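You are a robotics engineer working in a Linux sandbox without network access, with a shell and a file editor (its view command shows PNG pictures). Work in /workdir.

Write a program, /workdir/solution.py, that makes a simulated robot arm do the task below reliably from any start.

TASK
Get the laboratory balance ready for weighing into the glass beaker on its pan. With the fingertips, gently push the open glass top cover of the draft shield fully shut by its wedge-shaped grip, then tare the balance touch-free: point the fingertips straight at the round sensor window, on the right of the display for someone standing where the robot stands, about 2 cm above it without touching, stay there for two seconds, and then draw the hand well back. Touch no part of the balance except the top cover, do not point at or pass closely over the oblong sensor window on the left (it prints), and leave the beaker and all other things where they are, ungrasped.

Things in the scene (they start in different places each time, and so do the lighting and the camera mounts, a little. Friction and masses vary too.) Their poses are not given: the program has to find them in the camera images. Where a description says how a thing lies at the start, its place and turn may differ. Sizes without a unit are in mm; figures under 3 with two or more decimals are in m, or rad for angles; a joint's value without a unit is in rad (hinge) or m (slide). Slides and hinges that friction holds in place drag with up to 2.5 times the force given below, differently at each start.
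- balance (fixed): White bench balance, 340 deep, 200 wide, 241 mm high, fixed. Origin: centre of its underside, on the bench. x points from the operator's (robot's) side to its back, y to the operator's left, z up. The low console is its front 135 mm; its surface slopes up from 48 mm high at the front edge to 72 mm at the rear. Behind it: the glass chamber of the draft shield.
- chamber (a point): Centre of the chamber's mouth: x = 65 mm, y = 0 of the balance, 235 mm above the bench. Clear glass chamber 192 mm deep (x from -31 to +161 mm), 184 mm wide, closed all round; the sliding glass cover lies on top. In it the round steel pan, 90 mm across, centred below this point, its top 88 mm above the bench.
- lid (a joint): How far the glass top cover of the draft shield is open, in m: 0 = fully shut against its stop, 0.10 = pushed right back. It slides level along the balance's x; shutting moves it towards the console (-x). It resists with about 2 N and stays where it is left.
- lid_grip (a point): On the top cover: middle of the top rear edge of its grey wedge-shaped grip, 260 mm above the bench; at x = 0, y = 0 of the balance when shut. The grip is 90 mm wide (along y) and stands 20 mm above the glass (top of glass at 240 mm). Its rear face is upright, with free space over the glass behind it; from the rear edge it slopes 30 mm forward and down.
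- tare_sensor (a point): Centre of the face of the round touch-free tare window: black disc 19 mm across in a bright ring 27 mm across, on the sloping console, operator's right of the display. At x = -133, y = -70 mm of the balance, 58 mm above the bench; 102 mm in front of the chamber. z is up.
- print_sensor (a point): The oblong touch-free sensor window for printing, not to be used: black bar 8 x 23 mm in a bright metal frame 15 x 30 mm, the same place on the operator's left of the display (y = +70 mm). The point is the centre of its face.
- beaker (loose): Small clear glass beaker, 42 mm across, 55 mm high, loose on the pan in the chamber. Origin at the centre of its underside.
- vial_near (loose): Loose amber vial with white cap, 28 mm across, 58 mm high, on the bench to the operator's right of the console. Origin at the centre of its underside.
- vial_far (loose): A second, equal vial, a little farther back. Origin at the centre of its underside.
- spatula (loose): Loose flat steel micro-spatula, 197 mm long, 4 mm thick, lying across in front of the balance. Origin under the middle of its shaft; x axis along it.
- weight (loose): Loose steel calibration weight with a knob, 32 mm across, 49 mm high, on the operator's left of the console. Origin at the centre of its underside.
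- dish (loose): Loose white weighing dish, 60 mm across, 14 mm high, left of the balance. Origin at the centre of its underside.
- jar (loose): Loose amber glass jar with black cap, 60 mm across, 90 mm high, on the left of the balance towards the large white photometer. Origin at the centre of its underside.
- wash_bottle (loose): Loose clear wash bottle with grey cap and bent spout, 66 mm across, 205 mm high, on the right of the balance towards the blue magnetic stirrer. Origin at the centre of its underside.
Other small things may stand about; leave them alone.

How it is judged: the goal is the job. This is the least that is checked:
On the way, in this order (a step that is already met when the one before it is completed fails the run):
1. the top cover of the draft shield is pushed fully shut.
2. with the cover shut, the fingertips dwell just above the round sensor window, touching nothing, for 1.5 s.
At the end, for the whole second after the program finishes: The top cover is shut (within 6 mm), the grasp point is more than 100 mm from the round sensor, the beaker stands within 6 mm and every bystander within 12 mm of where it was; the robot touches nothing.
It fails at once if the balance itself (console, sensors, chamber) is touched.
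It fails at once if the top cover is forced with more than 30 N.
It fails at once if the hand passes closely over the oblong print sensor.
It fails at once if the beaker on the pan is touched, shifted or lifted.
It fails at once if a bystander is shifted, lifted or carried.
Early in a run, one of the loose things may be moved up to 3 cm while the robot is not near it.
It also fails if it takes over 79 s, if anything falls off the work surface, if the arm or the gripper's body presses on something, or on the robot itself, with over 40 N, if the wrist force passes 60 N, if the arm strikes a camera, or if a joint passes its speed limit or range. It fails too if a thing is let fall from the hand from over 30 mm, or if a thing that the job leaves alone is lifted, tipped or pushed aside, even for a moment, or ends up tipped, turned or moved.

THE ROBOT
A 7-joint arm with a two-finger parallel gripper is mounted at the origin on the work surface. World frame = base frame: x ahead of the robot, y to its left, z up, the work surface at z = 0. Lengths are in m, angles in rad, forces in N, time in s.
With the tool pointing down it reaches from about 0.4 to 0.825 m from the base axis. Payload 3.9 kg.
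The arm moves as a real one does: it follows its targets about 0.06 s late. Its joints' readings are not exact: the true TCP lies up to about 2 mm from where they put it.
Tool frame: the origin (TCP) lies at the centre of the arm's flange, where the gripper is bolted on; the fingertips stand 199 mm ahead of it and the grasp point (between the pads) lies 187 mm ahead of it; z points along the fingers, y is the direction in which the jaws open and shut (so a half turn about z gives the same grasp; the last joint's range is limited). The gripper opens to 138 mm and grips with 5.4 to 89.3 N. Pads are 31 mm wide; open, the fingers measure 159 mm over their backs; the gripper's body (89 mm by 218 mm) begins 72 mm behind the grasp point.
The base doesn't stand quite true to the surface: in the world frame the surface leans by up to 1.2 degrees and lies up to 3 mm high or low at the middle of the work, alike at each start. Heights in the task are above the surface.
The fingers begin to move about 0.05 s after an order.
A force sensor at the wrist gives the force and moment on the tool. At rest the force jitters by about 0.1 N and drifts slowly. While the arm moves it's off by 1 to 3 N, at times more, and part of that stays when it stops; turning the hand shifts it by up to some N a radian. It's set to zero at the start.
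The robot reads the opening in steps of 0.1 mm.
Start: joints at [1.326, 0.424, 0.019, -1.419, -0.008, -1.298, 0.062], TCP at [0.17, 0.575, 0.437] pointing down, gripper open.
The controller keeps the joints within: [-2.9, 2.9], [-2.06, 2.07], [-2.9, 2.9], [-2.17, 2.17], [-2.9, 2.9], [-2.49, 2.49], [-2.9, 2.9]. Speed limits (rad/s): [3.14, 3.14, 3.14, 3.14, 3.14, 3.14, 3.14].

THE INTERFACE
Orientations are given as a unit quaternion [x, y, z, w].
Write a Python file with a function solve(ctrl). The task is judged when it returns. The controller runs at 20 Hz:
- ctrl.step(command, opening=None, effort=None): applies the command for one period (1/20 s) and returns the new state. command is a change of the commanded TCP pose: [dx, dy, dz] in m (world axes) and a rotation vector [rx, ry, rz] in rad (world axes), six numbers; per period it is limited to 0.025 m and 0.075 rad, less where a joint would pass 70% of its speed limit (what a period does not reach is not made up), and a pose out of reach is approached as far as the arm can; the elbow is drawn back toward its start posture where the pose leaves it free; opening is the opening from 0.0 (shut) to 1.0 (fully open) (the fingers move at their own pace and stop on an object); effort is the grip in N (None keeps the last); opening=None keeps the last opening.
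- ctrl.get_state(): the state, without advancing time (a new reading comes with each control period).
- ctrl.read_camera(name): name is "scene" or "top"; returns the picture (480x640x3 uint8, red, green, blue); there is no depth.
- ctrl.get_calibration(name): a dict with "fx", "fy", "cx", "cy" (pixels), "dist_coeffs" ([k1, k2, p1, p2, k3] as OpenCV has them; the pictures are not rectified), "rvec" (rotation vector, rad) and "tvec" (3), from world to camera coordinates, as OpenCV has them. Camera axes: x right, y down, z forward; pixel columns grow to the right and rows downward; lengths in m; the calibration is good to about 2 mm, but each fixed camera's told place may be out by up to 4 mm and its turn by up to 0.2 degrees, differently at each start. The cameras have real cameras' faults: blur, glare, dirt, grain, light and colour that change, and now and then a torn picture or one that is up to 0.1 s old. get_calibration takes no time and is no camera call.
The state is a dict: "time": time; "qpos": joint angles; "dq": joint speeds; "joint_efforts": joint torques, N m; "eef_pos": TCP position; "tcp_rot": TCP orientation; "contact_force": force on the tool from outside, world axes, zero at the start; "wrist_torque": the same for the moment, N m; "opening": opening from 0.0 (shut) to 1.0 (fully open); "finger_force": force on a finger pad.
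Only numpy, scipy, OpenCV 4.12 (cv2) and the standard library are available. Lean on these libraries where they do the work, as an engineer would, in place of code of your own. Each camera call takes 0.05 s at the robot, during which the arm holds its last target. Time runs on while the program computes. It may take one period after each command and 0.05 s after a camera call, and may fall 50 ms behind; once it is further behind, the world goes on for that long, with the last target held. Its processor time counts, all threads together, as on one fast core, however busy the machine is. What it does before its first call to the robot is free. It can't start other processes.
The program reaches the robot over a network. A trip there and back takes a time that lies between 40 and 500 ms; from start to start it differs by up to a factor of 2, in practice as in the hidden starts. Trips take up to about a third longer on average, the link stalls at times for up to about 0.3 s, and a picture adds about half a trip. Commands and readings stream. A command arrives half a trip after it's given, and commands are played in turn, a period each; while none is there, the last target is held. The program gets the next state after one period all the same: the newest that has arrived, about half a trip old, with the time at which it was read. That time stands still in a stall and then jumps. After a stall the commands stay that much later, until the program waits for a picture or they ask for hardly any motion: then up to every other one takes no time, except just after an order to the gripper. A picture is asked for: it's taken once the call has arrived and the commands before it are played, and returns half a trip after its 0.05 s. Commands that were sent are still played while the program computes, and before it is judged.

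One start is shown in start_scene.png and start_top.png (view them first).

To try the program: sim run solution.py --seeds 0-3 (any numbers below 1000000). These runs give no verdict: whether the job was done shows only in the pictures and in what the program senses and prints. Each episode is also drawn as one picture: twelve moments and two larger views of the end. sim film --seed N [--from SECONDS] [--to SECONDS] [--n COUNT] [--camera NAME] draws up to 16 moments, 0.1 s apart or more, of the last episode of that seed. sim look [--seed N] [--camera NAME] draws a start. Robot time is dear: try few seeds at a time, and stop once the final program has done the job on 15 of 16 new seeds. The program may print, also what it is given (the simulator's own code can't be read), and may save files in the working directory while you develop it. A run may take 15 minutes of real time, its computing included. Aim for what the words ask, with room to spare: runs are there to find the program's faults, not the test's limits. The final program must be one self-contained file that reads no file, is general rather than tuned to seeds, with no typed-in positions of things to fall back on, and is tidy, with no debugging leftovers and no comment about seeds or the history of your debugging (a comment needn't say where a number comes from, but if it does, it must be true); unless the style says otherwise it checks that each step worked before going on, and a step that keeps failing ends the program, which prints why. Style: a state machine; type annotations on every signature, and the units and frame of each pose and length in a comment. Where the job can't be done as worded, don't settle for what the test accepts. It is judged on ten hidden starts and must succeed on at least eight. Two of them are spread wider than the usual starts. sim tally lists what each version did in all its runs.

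```bash
cd /workdir; ls -la; sim --help; nproc; python3 -V
```

View /workdir/start_scene.png

View /workdir/start_top.png

```text
total 720
drwxr-xr-x  3 agent agent   4096 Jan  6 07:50 .
drwxr-xr-x 23 root  root    4096 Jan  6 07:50 ..
drwxr-xr-x  2 agent agent   4096 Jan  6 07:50 pics
-rw-r--r--  1 agent agent 298902 Jan  1  1970 start_scene.png
-rw-r--r--  1 agent agent 424958 Jan  1  1970 start_top.png
usage: sim [-h] {run,look,film,tally} ...

positional arguments:
  {run,look,film,tally}

options:
  -h, --help            show this help message and exit
4
Python 3.13.15
```

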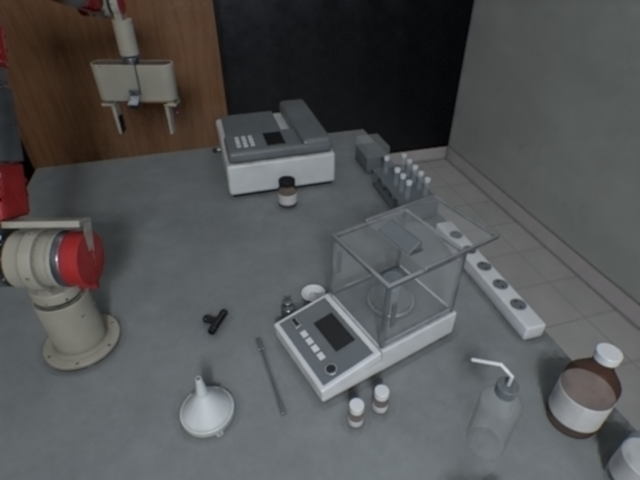

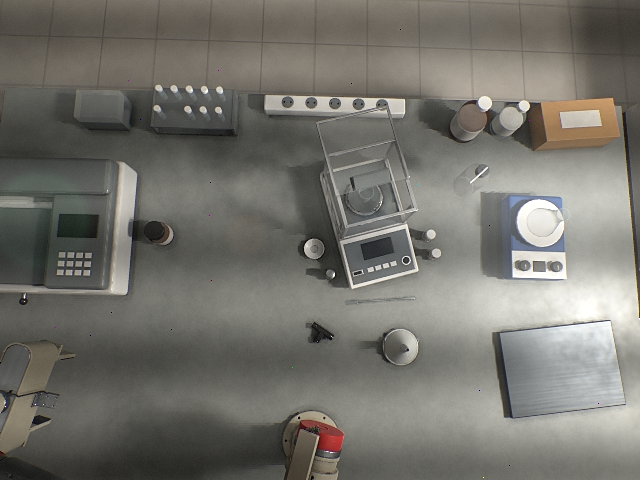

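```bash
cd /workdir; for c in run look film tally; do sim $c -h; done; ls pics; sim tally; python3 -c "import cv2,scipy,numpy;print(cv2.__version__,scipy.__version__,numpy.__version__)"; pip list 2>/dev/null
```

```bash
cd /workdir; python3 -c "
import cv2
a=cv2.imread('start_scene.png')[180:420,260:520];b=cv2.imread('start_top.png')[90:310,280:460]
cv2.imwrite('/tmp/a.png',cv2.resize(a,None,fx=4,fy=4,interpolation=cv2.INTER_CUBIC));cv2.imwrite('/tmp/b.png',cv2.resize(b,None,fx=5,fy=5,interpolation=cv2.INTER_CUBIC))"
```

View /tmp/a.png

View /tmp/b.png

```text
usage: sim run [-h] [--seeds SEEDS] [--film] program

positional arguments:
  program

options:
  -h, --help     show this help message and exit
  --seeds SEEDS
  --film
usage: sim look [-h] [--seed SEED] [--camera CAMERA]

options:
  -h, --help       show this help message and exit
  --seed SEED
  --camera CAMERA
usage: sim film [-h] [--seed SEED] [--from START] [--to STOP] [--n N]
                [--camera CAMERA]

options:
  -h, --help       show this help message and exit
  --seed SEED
  --from START
  --to STOP
  --n N
  --camera CAMERA
usage: sim tally [-h] [program]

positional arguments:
  program

options:
  -h, --help  show this help message and exit
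no runs yet
4.12.0 1.16.1 2.3.5
```

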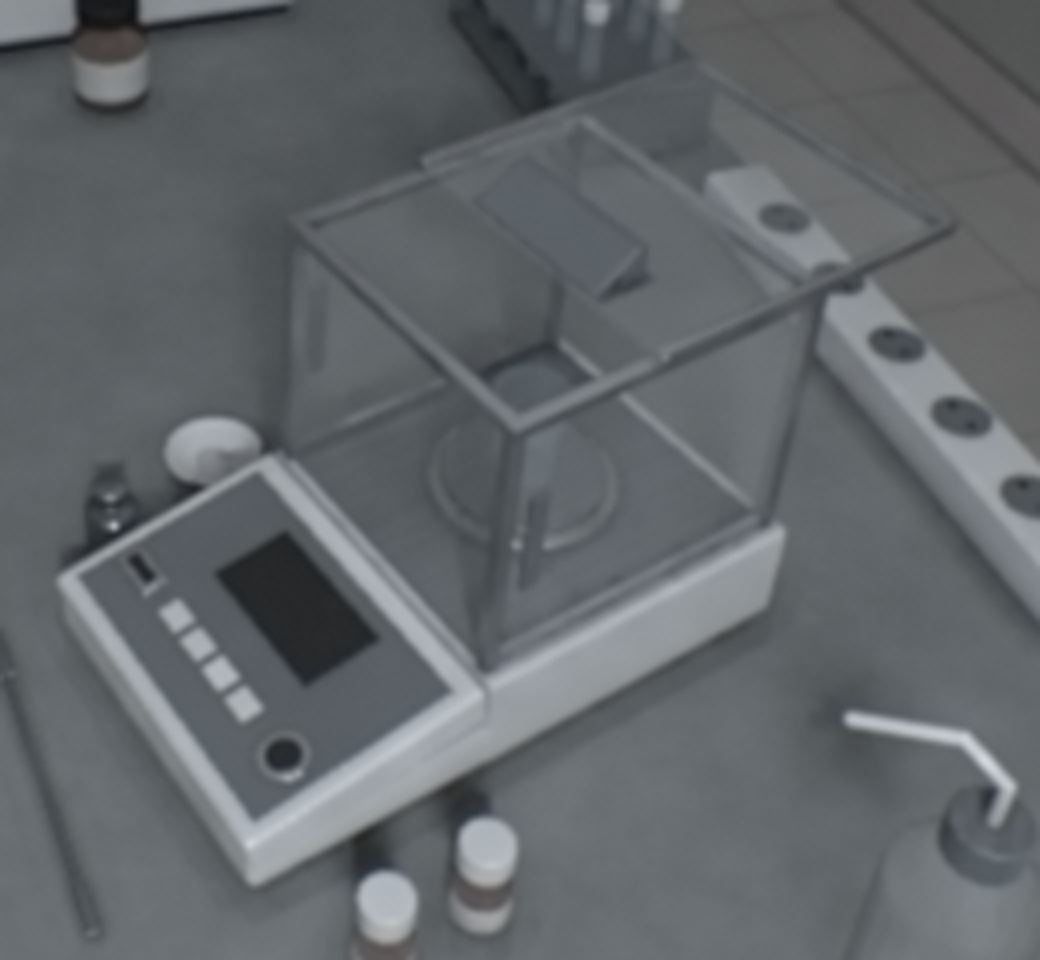

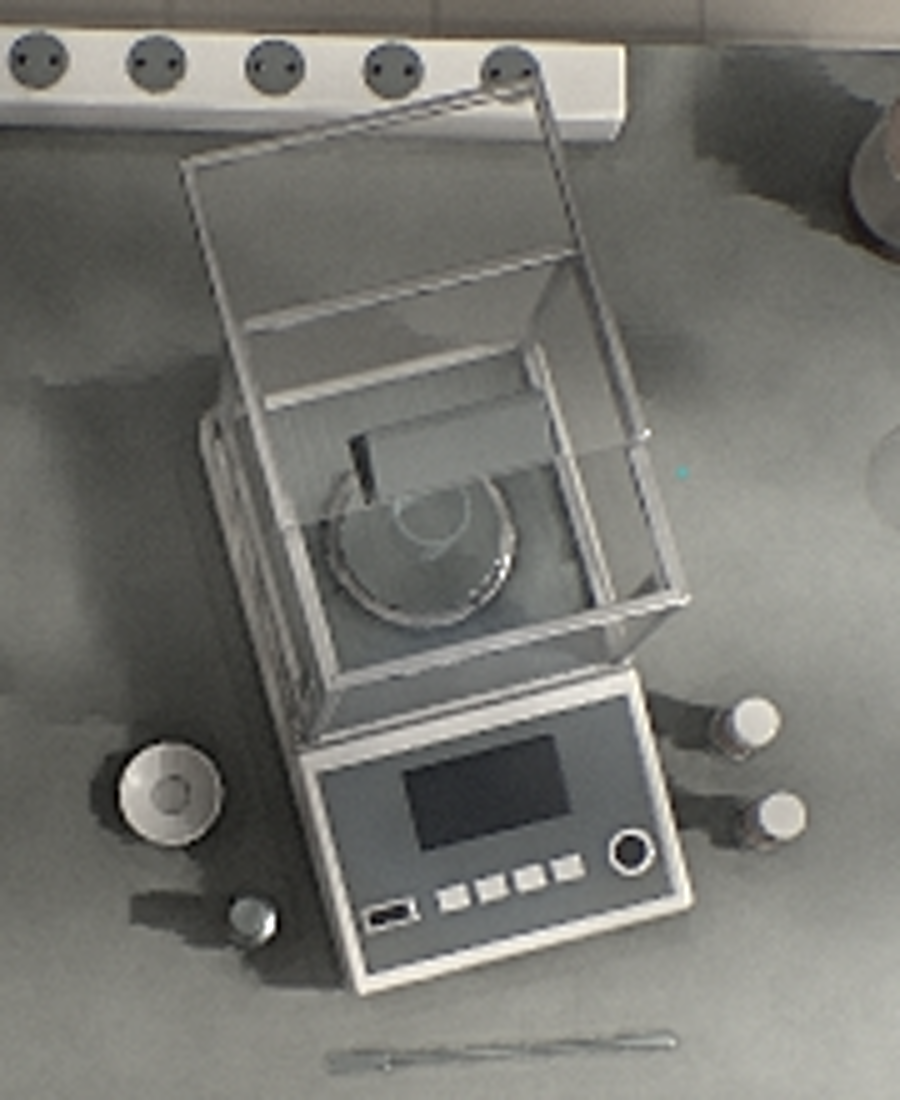

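```bash
cd /workdir; mkdir -p data; cat > probe.py <<'E'
import numpy as np, pickle, time, os
def solve(ctrl):
    d={'cal':{n:ctrl.get_calibration(n) for n in('scene','top')},'img':{'scene':[],'top':[]}}
    s=ctrl.get_state(); print(s)
    for i in range(3):
        for n in('scene','top'):
            d['img'][n].append(ctrl.read_camera(n))
    print(ctrl.get_state()['time']); print(d['cal'])
    k=int(abs(d['cal']['top']['tvec'][0])*1e7)
    print('KEY',k)
    pickle.dump(d,open(f'data/p_{k}.pkl','wb'))
E
time sim run probe.py --seeds 0-7; ls data pics
```

```text
seed 0: ran (2.67 s)
  peaks (forces smoothed over 0.04 s; joint_speed as a share of its limit): {'wrist_N': 0.59, 'joint_speed': 0.01}
  printed:
    {'time': 0.0, 'qpos': array([ 1.32095509,  0.43376148,  0.02618499, -1.42043764, -0.00553745,
           -1.29433696,  0.06574808]), 'dq': array([-0.00085405, -0.01074312, -0.0016685 ,  0.01118266, -0.00019646,
            0.00972974,  0.00097332]), 'joint_efforts': array([ 2.29540720e-01, -2.81078915e+01, -9.20712708e-01,  2.03517366e+01,
           -7.59969018e-01, -9.46992372e-02,  5.87071112e-03]), 'eef_pos': array([0.16968096, 0.5781347 , 0.43081922]), 'tcp_rot': array([ 8.01928084e-01,  5.97404136e-01, -4.43213610e-03,  4.19048215e-05]), 'contact_force': array([0., 0., 0.]), 'wrist_torque': array([-0.00264676, -0.00171202, -0.00398115]), 'finger_force': 0.0, 'opening': 1.0002762029364733}
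    1.3083
    {'scene': {'fx': 439.52, 'fy': 439.52, 'cx': 319.5, 'cy': 239.5, 'dist_coeffs': array([-0.05,  0.06,  0.  ,  0.  ,  0.  ]), 'rvec': array([ 2.23313618, -0.22074539,  0.12084908]), 'tvec': array([-0.50907441,  0.17887102,  1.00591832])}, 'top': {'fx': 461.06, 'fy': 460.9133333333333, 'cx': 322.09999999999997, 'cy': 239.18666666666664, 'dist_coeffs': array([ 7.630e-03, -4.988e-02, -9.000e-05, -4.700e-04,  3.309e-02]), 'rvec': array([ 2.14875752, -2.12059158,  0.19515115]), 'tvec': array([-0.01573609,  0.54227446,  1.23885054])}}
    KEY 157360
seed 1: ran (2.74 s)
  peaks (forces smoothed over 0.04 s; joint_speed as a share of its limit): {'wrist_N': 0.59, 'joint_speed': 0.01}
  printed:
    {'time': 0.0, 'qpos': array([ 1.32095633,  0.43376262,  0.02618325, -1.42043888, -0.0055371 ,
           -1.29433366,  0.06574562]), 'dq': array([-5.42904540e-04, -9.95290856e-03,  2.39105856e-03,  1.30234093e-02,
            7.06316319e-05,  8.11462828e-03,  1.58291697e-03]), 'joint_efforts': array([ 2.30367217e-01, -2.81017415e+01, -9.17756216e-01,  2.03590574e+01,
           -7.54490746e-01, -9.23372363e-02,  5.77441988e-03]), 'eef_pos': array([0.16968102, 0.57813496, 0.43081809]), 'tcp_rot': array([ 8.01927479e-01,  5.97404952e-01, -4.43167825e-03,  4.17454966e-05]), 'contact_force': array([0., 0., 0.]), 'wrist_torque': array([ 0.00392863, -0.00898854,  0.00265935]), 'finger_force': 0.0, 'opening': 1.0002762029364733}
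    1.375
    {'scene': {'fx': 439.52, 'fy': 439.52, 'cx': 319.5, 'cy': 239.5, 'dist_coeffs': array([-0.05,  0.06,  0.  ,  0.  ,  0.  ]), 'rvec': array([ 2.23894414, -0.30917632,  0.13650637]), 'tvec': array([-0.51946195,  0.2043811 ,  0.97599132])}, 'top': {'fx': 461.06, 'fy': 460.9133333333333, 'cx': 322.09999999999997, 'cy': 239.18666666666664, 'dist_coeffs': array([ 7.630e-03, -4.988e-02, -9.000e-05, -4.700e-04,  3.309e-02]), 'rvec': array([ 2.16242765, -2.12559584,  0.23010358]), 'tvec': array([-0.03153605,  0.54714509,  1.21934164])}}
    KEY 315360
seed 2: ran (2.56 s)
  peaks (forces smoothed over 0.04 s; joint_speed as a share of its limit): {'wrist_N': 0.59, 'joint_speed': 0.01}
  printed:
    {'time': 0.0, 'qpos': array([ 1.32095801,  0.43376266,  0.02618405, -1.42043776, -0.00553845,
           -1.29433266,  0.06574645]), 'dq': array([ 0.00260014, -0.00910395,  0.00136884,  0.00963144, -0.00019204,
            0.00702893,  0.00092518]), 'joint_efforts': array([ 2.29429773e-01, -2.81073865e+01, -9.26947761e-01,  2.03516696e+01,
           -7.58284181e-01, -9.42818508e-02, -7.81401863e-04]), 'eef_pos': array([0.16968   , 0.5781358 , 0.43081853]), 'tcp_rot': array([ 8.01926904e-01,  5.97405732e-01, -4.43056865e-03,  4.14421903e-05]), 'contact_force': array([0., 0., 0.]), 'wrist_torque': array([ 0.00098941,  0.00516183, -0.00281133]), 'finger_force': 0.0, 'opening': 1.0002762029364733}
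    1.2167
    {'scene': {'fx': 439.52, 'fy': 439.52, 'cx': 319.5, 'cy': 239.5, 'dist_coeffs': array([-0.05,  0.06,  0.  ,  0.  ,  0.  ]), 'rvec': array([ 2.20726663, -0.26524757,  0.15730881]), 'tvec': array([-0.51403533,  0.21996131,  0.96391726])}, 'top': {'fx': 461.06, 'fy': 460.9133333333333, 'cx': 322.09999999999997, 'cy': 239.18666666666664, 'dist_coeffs': array([ 7.630e-03, -4.988e-02, -9.000e-05, -4.700e-04,  3.309e-02]), 'rvec': array([ 2.12307949, -2.12094236,  0.16053087]), 'tvec': array([0.01942183, 0.53543692, 1.22278451])}}
    KEY 194218
seed 3: ran (2.49 s)
  peaks (forces smoothed over 0.04 s; joint_speed as a share of its limit): {'wrist_N': 0.59, 'joint_speed': 0.01}
  printed:
    {'time': 0.0, 'qpos': array([ 1.3209568 ,  0.43376244,  0.02618281, -1.4204379 , -0.00553542,
           -1.29433432,  0.06574684]), 'dq': array([ 0.00148946, -0.008684  , -0.00032621,  0.01012685, -0.00122291,
            0.00520486,  0.0006477 ]), 'joint_efforts': array([ 2.35673547e-01, -2.81047602e+01, -9.23736955e-01,  2.03460531e+01,
           -7.58444068e-01, -9.07122817e-02,  7.05793491e-03]), 'eef_pos': array([0.16968074, 0.5781351 , 0.43081854]), 'tcp_rot': array([ 8.01927965e-01,  5.97404299e-01, -4.43194806e-03,  4.10453378e-05]), 'contact_force': array([0., 0., 0.]), 'wrist_torque': array([-0.00261468, -0.00363487, -0.00555835]), 'finger_force': 0.0, 'opening': 1.0002762029364733}
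    1.1333
    {'scene': {'fx': 439.52, 'fy': 439.52, 'cx': 319.5, 'cy': 239.5, 'dist_coeffs': array([-0.05,  0.06,  0.  ,  0.  ,  0.  ]), 'rvec': array([ 2.21549268, -0.27168094,  0.1430885 ]), 'tvec': array([-0.52075123,  0.21757016,  0.96757672])}, 'top': {'fx': 461.06, 'fy': 460.9133333333333, 'cx': 322.09999999999997, 'cy': 239.18666666666664, 'dist_coeffs': array([ 7.630e-03, -4.988e-02, -9.000e-05, -4.700e-04,  3.309e-02]), 'rvec': array([ 2.17020484, -2.13783636,  0.14635391]), 'tvec': array([-0.02032512,  0.52002756,  1.27234596])}}
    KEY 203251
seed 4: ran (2.77 s)
  peaks (forces smoothed over 0.04 s; joint_speed as a share of its limit): {'wrist_N': 0.59, 'joint_speed': 0.01}
  printed:
    {'time': 0.0, 'qpos': array([ 1.32095663,  0.43376267,  0.0261837 , -1.4204369 , -0.00553684,
           -1.2943344 ,  0.06574414]), 'dq': array([ 0.00065853, -0.01080678, -0.00088315,  0.01168448, -0.00040684,
            0.00607328,  0.00064219]), 'joint_efforts': array([ 2.31636779e-01, -2.81123636e+01, -9.25984336e-01,  2.03527974e+01,
           -7.61241744e-01, -8.61856036e-02, -2.27121970e-03]), 'eef_pos': array([0.16968072, 0.5781355 , 0.43081881]), 'tcp_rot': array([ 8.01926854e-01,  5.97405794e-01, -4.43136630e-03,  4.11905363e-05]), 'contact_force': array([0., 0., 0.]), 'wrist_torque': array([ 0.01032418, -0.00741526,  0.01108699]), 'finger_force': 0.0, 'opening': 1.0002762029364733}
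    1.4
    {'scene': {'fx': 439.52, 'fy': 439.52, 'cx': 319.5, 'cy': 239.5, 'dist_coeffs': array([-0.05,  0.06,  0.  ,  0.  ,  0.  ]), 'rvec': array([ 2.22018326, -0.16972777,  0.1131913 ]), 'tvec': array([-0.50119604,  0.18212409,  0.99470555])}, 'top': {'fx': 461.06, 'fy': 460.9133333333333, 'cx': 322.09999999999997, 'cy': 239.18666666666664, 'dist_coeffs': array([ 7.630e-03, -4.988e-02, -9.000e-05, -4.700e-04,  3.309e-02]), 'rvec': array([ 2.10672473, -2.16073783,  0.19296016]), 'tvec': array([-0.00515134,  0.56167881,  1.24397586])}}
    KEY 51513
seed 5: ran (2.71 s)
  peaks (forces smoothed over 0.04 s; joint_speed as a share of its limit): {'wrist_N': 0.59, 'joint_speed': 0.01}
  printed:
    {'time': 0.0, 'qpos': array([ 1.3209569 ,  0.43376135,  0.02618338, -1.4204398 , -0.0055366 ,
           -1.29433597,  0.06574376]), 'dq': array([ 0.00023008, -0.01174803,  0.00074074,  0.01114949, -0.00028501,
            0.00381588, -0.00059148]), 'joint_efforts': array([ 2.34201896e-01, -2.81138573e+01, -9.20347835e-01,  2.03432223e+01,
           -7.62351512e-01, -9.58091739e-02,  8.38040131e-03]), 'eef_pos': array([0.16968038, 0.57813429, 0.43081848]), 'tcp_rot': array([ 8.01926755e-01,  5.97405918e-01, -4.43258464e-03,  4.21874395e-05]), 'contact_force': array([0., 0., 0.]), 'wrist_torque': array([-0.00087251,  0.00233544,  0.00374373]), 'finger_force': 0.0, 'opening': 1.0002762029364733}
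    1.3417
    {'scene': {'fx': 439.52, 'fy': 439.52, 'cx': 319.5, 'cy': 239.5, 'dist_coeffs': array([-0.05,  0.06,  0.  ,  0.  ,  0.  ]), 'rvec': array([ 2.21912123, -0.24554807,  0.13178366]), 'tvec': array([-0.52903858,  0.20970713,  0.97627678])}, 'top': {'fx': 461.06, 'fy': 460.9133333333333, 'cx': 322.09999999999997, 'cy': 239.18666666666664, 'dist_coeffs': array([ 7.630e-03, -4.988e-02, -9.000e-05, -4.700e-04,  3.309e-02]), 'rvec': array([ 2.13818611, -2.14757993,  0.19235955]), 'tvec': array([-0.01684835,  0.53737393,  1.25828335])}}
    KEY 168483
seed 6: ran (2.95 s)
  peaks (forces smoothed over 0.04 s; joint_speed as a share of its limit): {'wrist_N': 0.59, 'joint_speed': 0.01}
  printed:
    {'time': 0.0, 'qpos': array([ 1.32095498,  0.43376115,  0.02618333, -1.42043843, -0.00553887,
           -1.29433288,  0.06574592]), 'dq': array([ 0.00141401, -0.01097335, -0.0005853 ,  0.01184187, -0.00078983,
            0.00594329,  0.00084369]), 'joint_efforts': array([ 2.36852212e-01, -2.81020602e+01, -9.20450250e-01,  2.03528399e+01,
           -7.65069006e-01, -9.11294827e-02,  1.48066425e-03]), 'eef_pos': array([0.169682  , 0.57813465, 0.43081922]), 'tcp_rot': array([ 8.01927812e-01,  5.97404516e-01, -4.43009431e-03,  4.15135763e-05]), 'contact_force': array([0., 0., 0.]), 'wrist_torque': array([0.00454206, 0.0016529 , 0.00210664]), 'finger_force': 0.0, 'opening': 1.0002762029364733}
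    1.575
    {'scene': {'fx': 439.52, 'fy': 439.52, 'cx': 319.5, 'cy': 239.5, 'dist_coeffs': array([-0.05,  0.06,  0.  ,  0.  ,  0.  ]), 'rvec': array([ 2.2509861 , -0.1981461 ,  0.12151767]), 'tvec': array([-0.50180702,  0.17453958,  0.99503035])}, 'top': {'fx': 461.06, 'fy': 460.9133333333333, 'cx': 322.09999999999997, 'cy': 239.18666666666664, 'dist_coeffs': array([ 7.630e-03, -4.988e-02, -9.000e-05, -4.700e-04,  3.309e-02]), 'rvec': array([ 2.15051728, -2.10891515,  0.22720298]), 'tvec': array([-0.02940441,  0.5587172 ,  1.2097444 ])}}
    KEY 294044
seed 7: ran (2.96 s)
  peaks (forces smoothed over 0.04 s; joint_speed as a share of its limit): {'wrist_N': 0.59, 'joint_speed': 0.01}
  printed:
    {'time': 0.0, 'qpos': array([ 1.32095543,  0.43376272,  0.02618307, -1.42044028, -0.00553683,
           -1.29433557,  0.06574585]), 'dq': array([ 0.00137005, -0.00967512,  0.00183984,  0.00996321, -0.00043882,
            0.00733195, -0.00015462]), 'joint_efforts': array([ 2.42159750e-01, -2.81116509e+01, -9.30678520e-01,  2.03585310e+01,
           -7.61693921e-01, -1.01311030e-01,  6.32271737e-03]), 'eef_pos': array([0.16968144, 0.57813417, 0.43081749]), 'tcp_rot': array([ 8.01927881e-01,  5.97404402e-01, -4.43303168e-03,  4.27751293e-05]), 'contact_force': array([0., 0., 0.]), 'wrist_torque': array([-0.00554437,  0.00371298,  0.01005871]), 'finger_force': 0.0, 'opening': 1.0002762029364733}
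    1.5917
    {'scene': {'fx': 439.52, 'fy': 439.52, 'cx': 319.5, 'cy': 239.5, 'dist_coeffs': array([-0.05,  0.06,  0.  ,  0.  ,  0.  ]), 'rvec': array([ 2.20421906, -0.31126593,  0.13217214]), 'tvec': array([-0.51132933,  0.21031261,  0.96838247])}, 'top': {'fx': 461.06, 'fy': 460.9133333333333, 'cx': 322.09999999999997, 'cy': 239.18666666666664, 'dist_coeffs': array([ 7.630e-03, -4.988e-02, -9.000e-05, -4.700e-04,  3.309e-02]), 'rvec': array([ 2.14965467, -2.08946009,  0.19606888]), 'tvec': array([-0.00441231,  0.5478565 ,  1.22402114])}}
    KEY 44123
8 run
data:
p_157360.pkl
p_168483.pkl
p_194218.pkl
p_203251.pkl
p_294044.pkl
p_315360.pkl
p_44123.pkl
p_51513.pkl

pics:

real	0m21.373s
user	0m0.034s
sys	0m0.018s
```

```bash
cd /workdir; i=0; for k in 157360 315360 194218 203251 51513 168483 294044 44123; do mv data/p_$k.pkl data/s$i.pkl; i=$((i+1)); done
python3 -c "
import cv2,pickle,numpy as np
D=[pickle.load(open(f'data/s{i}.pkl','rb')) for i in range(8)]
for n in('top','scene'):
  I=[d['img'][n][0][...,::-1] for d in D]
  cv2.imwrite(f'/tmp/{n}.png',np.vstack([np.hstack(I[0:3]),np.hstack(I[3:6]),np.hstack(I[6:8]+[I[0]*0])]))
  for d in D:
    c=d['cal'][n];R=cv2.Rodrigues(c['rvec'])[0];print(n,-R.T@c['tvec'])
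"
```

View /tmp/top.png

View /tmp/scene.png

```text
top [3.20339024e-01 1.29934907e-03 1.31394105e+00]
top [0.32228057 0.02106729 1.2972462 ]
top [ 0.31835193 -0.00664297  1.29648748]
top [ 0.34727147 -0.00997446  1.33004099]
top [ 0.33839784 -0.00758887  1.3222764 ]
top [3.24873518e-01 1.06627393e-03 1.32920565e+00]
top [0.31779516 0.00514621 1.29440751]
top [0.30759359 0.00140212 1.30528854]
scene [ 0.35512651 -0.76379666  0.77040449]
scene [ 0.33839772 -0.74361246  0.77246288]
scene [ 0.3283126  -0.73920411  0.76651152]
scene [ 0.3446652  -0.73986043  0.76716085]
scene [ 0.36842628 -0.7486721   0.75997233]
scene [ 0.36636264 -0.7438973   0.76770468]
scene [ 0.35667776 -0.73747344  0.77541837]
scene [ 0.3309773  -0.75921514  0.74665929]
```

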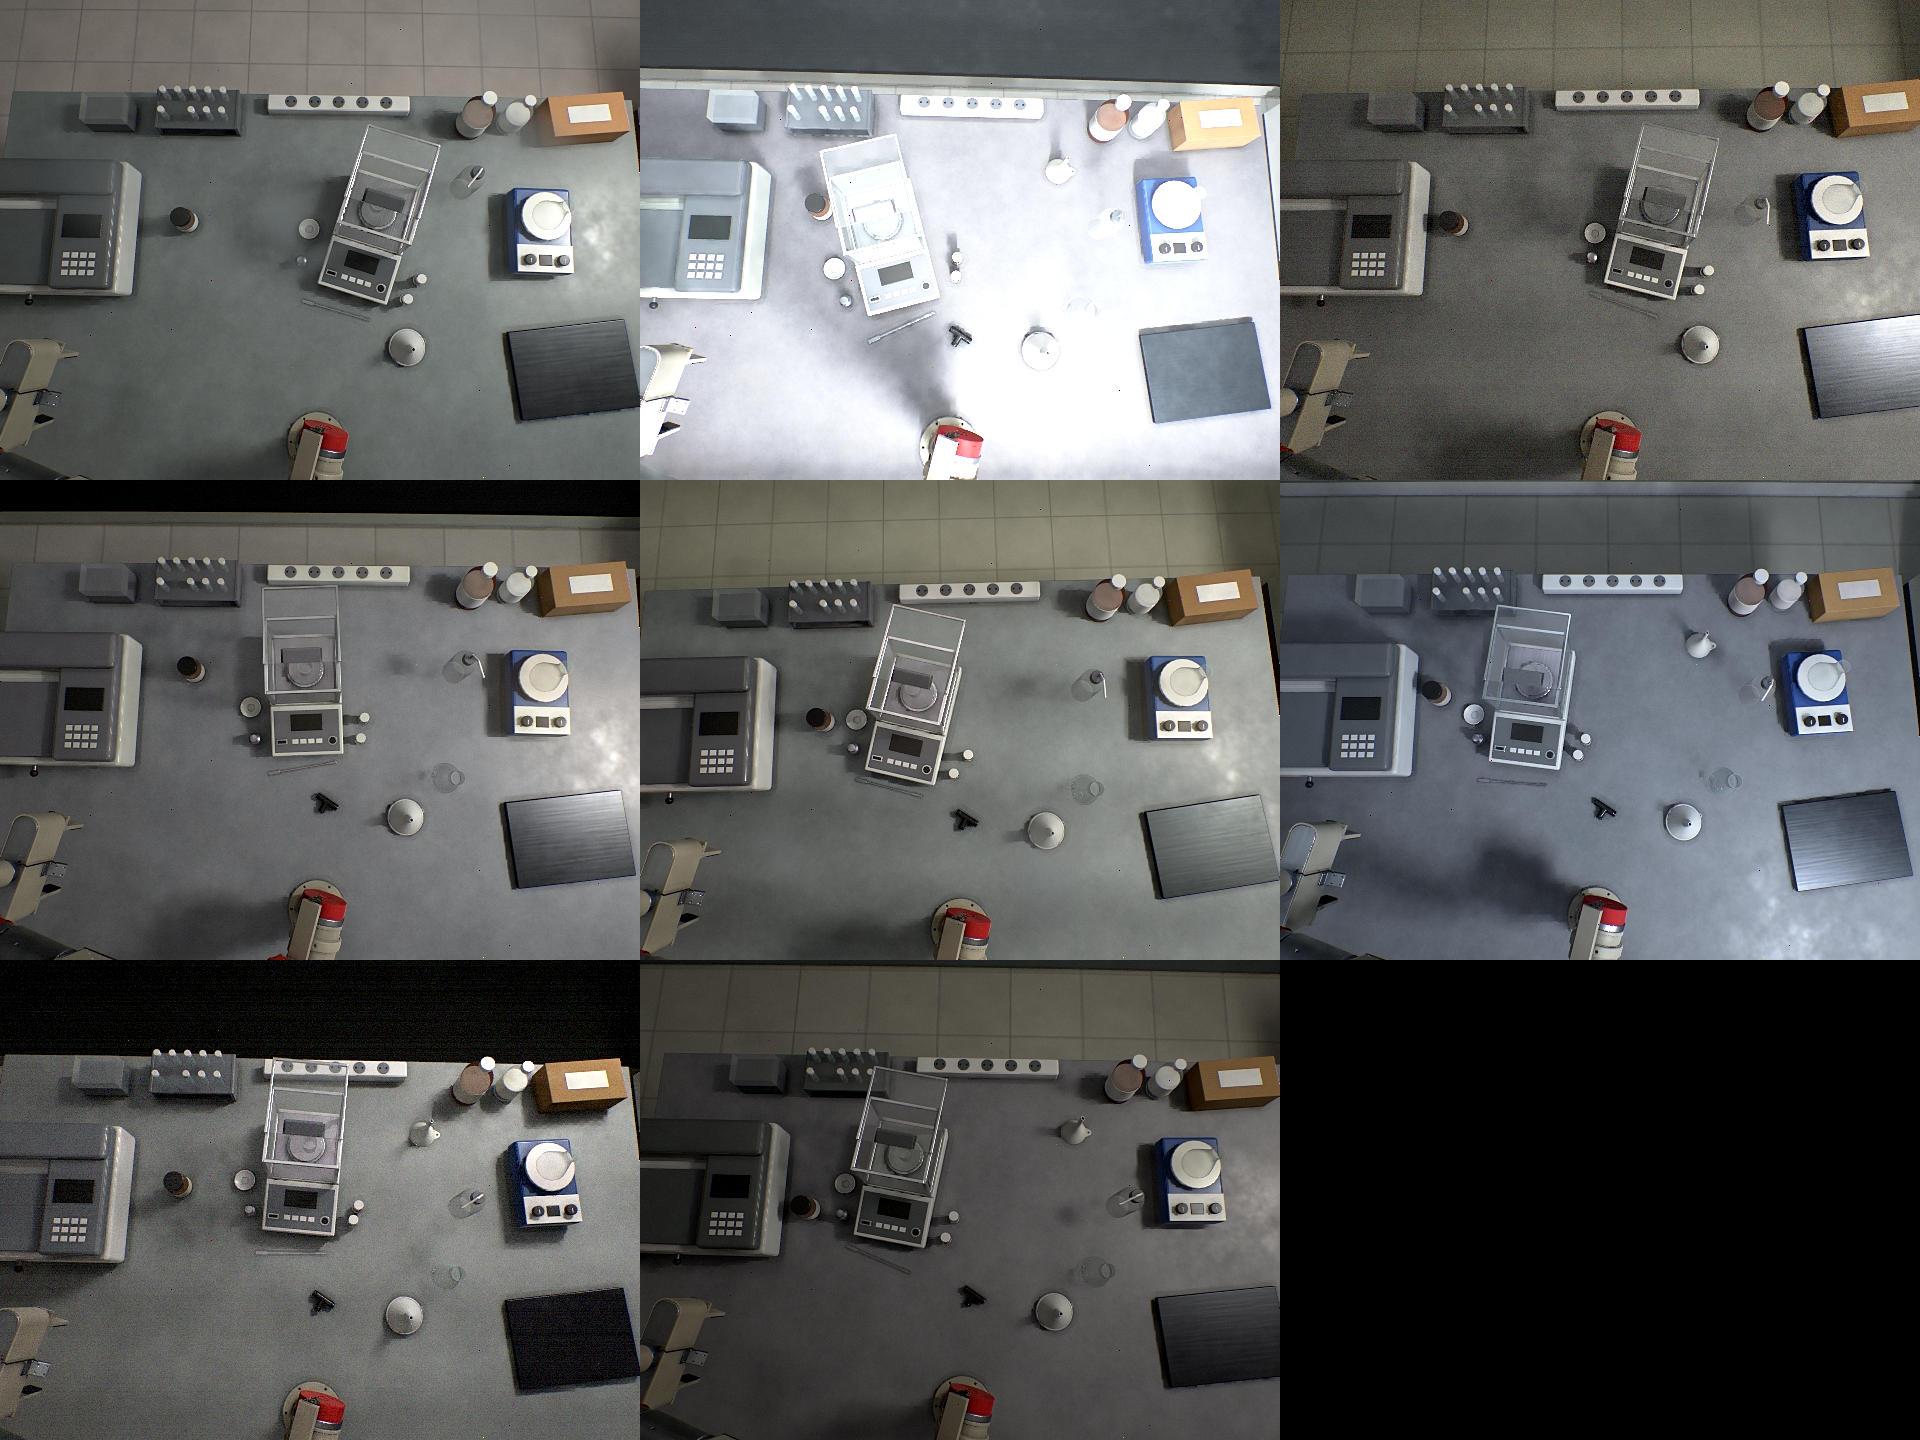

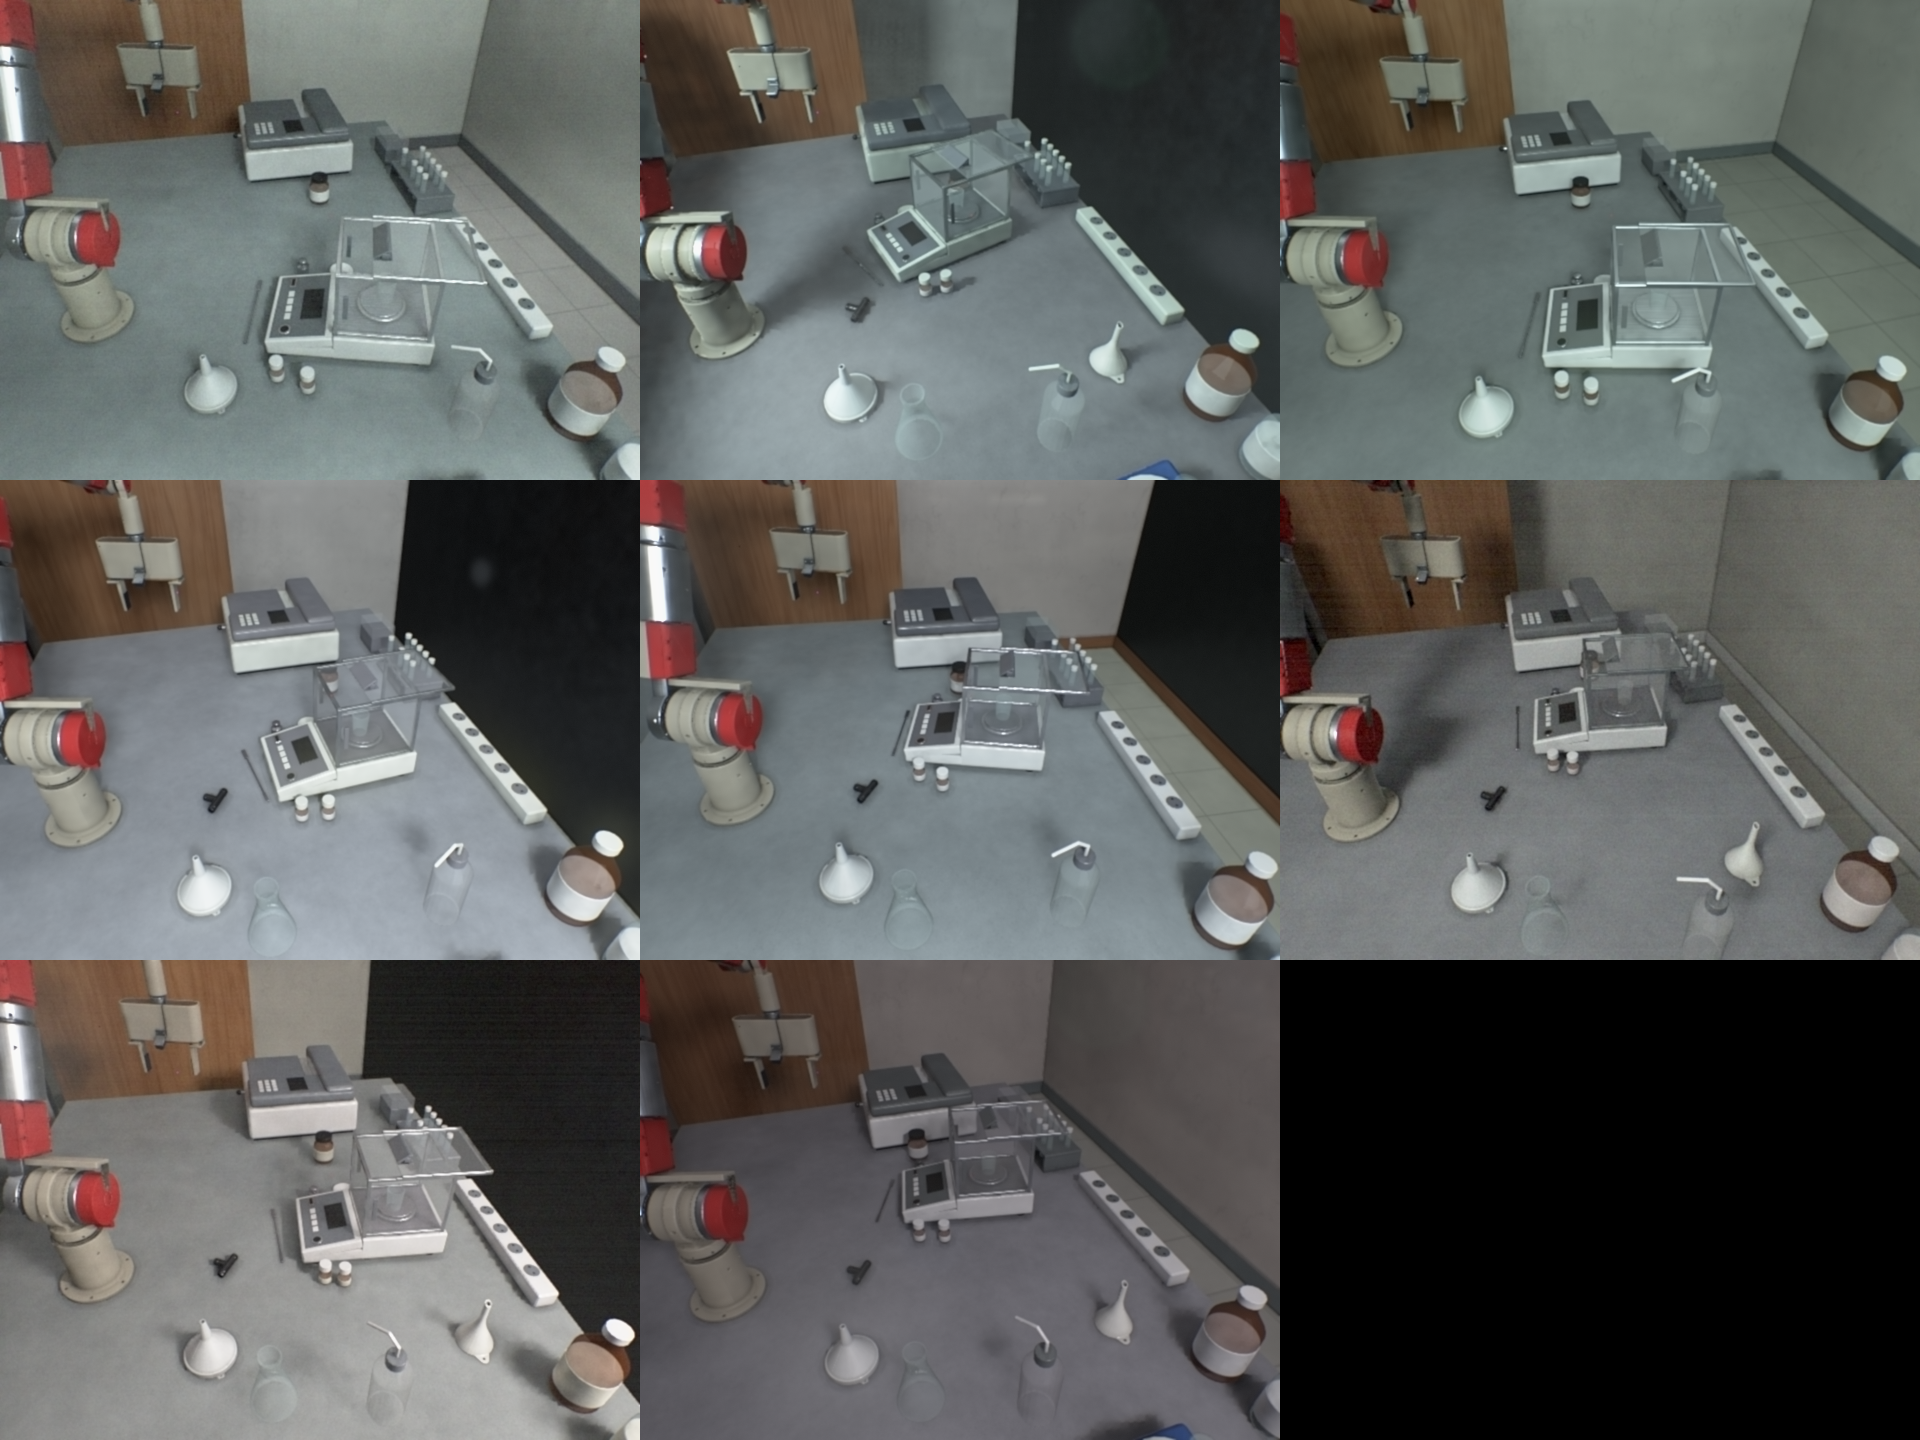

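```bash
cd /workdir; cat > dev0.py <<'E'
import cv2,pickle,numpy as np
from scipy.optimize import least_squares
D=[pickle.load(open(f'data/s{i}.pkl','rb')) for i in range(8)]
def proj(c,P):
    K=np.array([[c['fx'],0,c['cx']],[0,c['fy'],c['cy']],[0,0,1]])
    return cv2.projectPoints(P.reshape(-1,3).astype(float),c['rvec'],c['tvec'],K,c['dist_coeffs'])[0].reshape(P.shape[:-1]+(2,))
def W(p,P):
    c,s=np.cos(p[2]),np.sin(p[2]);return P@np.array([[c,-s,0],[s,c,0],[0,0,1]]).T+[p[0],p[1],0]
def rect(d,n,P):
    uv=proj(d['cal'][n],P).astype(np.float32)
    im=np.mean(d['img'][n],0).astype(np.float32)
    return cv2.remap(im,uv[...,0],uv[...,1],cv2.INTER_CUBIC)
if __name__=='__main__':
  out=[]
  for i,px in((3,[(332.5,260.5),(281.5,262)]),(4,[(286.5,290),(236.5,278)]),(6,[(325,260.5),(273,257.5)])):
    d=D[i]
    S=np.array([[-.133,-.07,.058],[-.133,.07,.058]])
    p=least_squares(lambda p:(proj(d['cal']['top'],W(p,S))-px).ravel(),[.6,0,0]).x;print(p)
    X,Y=np.meshgrid(np.arange(-.02,-.19,-.00025),np.arange(.12,-.12,-.00025),indexing='ij')
    P=np.dstack([X,Y,.048+(X+.17)*24/135+.002])
    out.append(np.hstack([rect(d,n,W(p,P)) for n in('top','scene')]))
  cv2.imwrite('/tmp/a.png',np.clip(np.vstack(out)[...,::-1],0,255))
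E
python3 dev0.py
```

View /tmp/a.png

```text
[0.58781142 0.03426412 0.04456204]
[ 0.56803804  0.11557022 -0.25958841]
[ 0.63532537  0.03811387 -0.03754654]
[ WARN:0@2.780] global loadsave.cpp:1063 imwrite_ Unsupported depth image for selected encoder is fallbacked to CV_8U.
```

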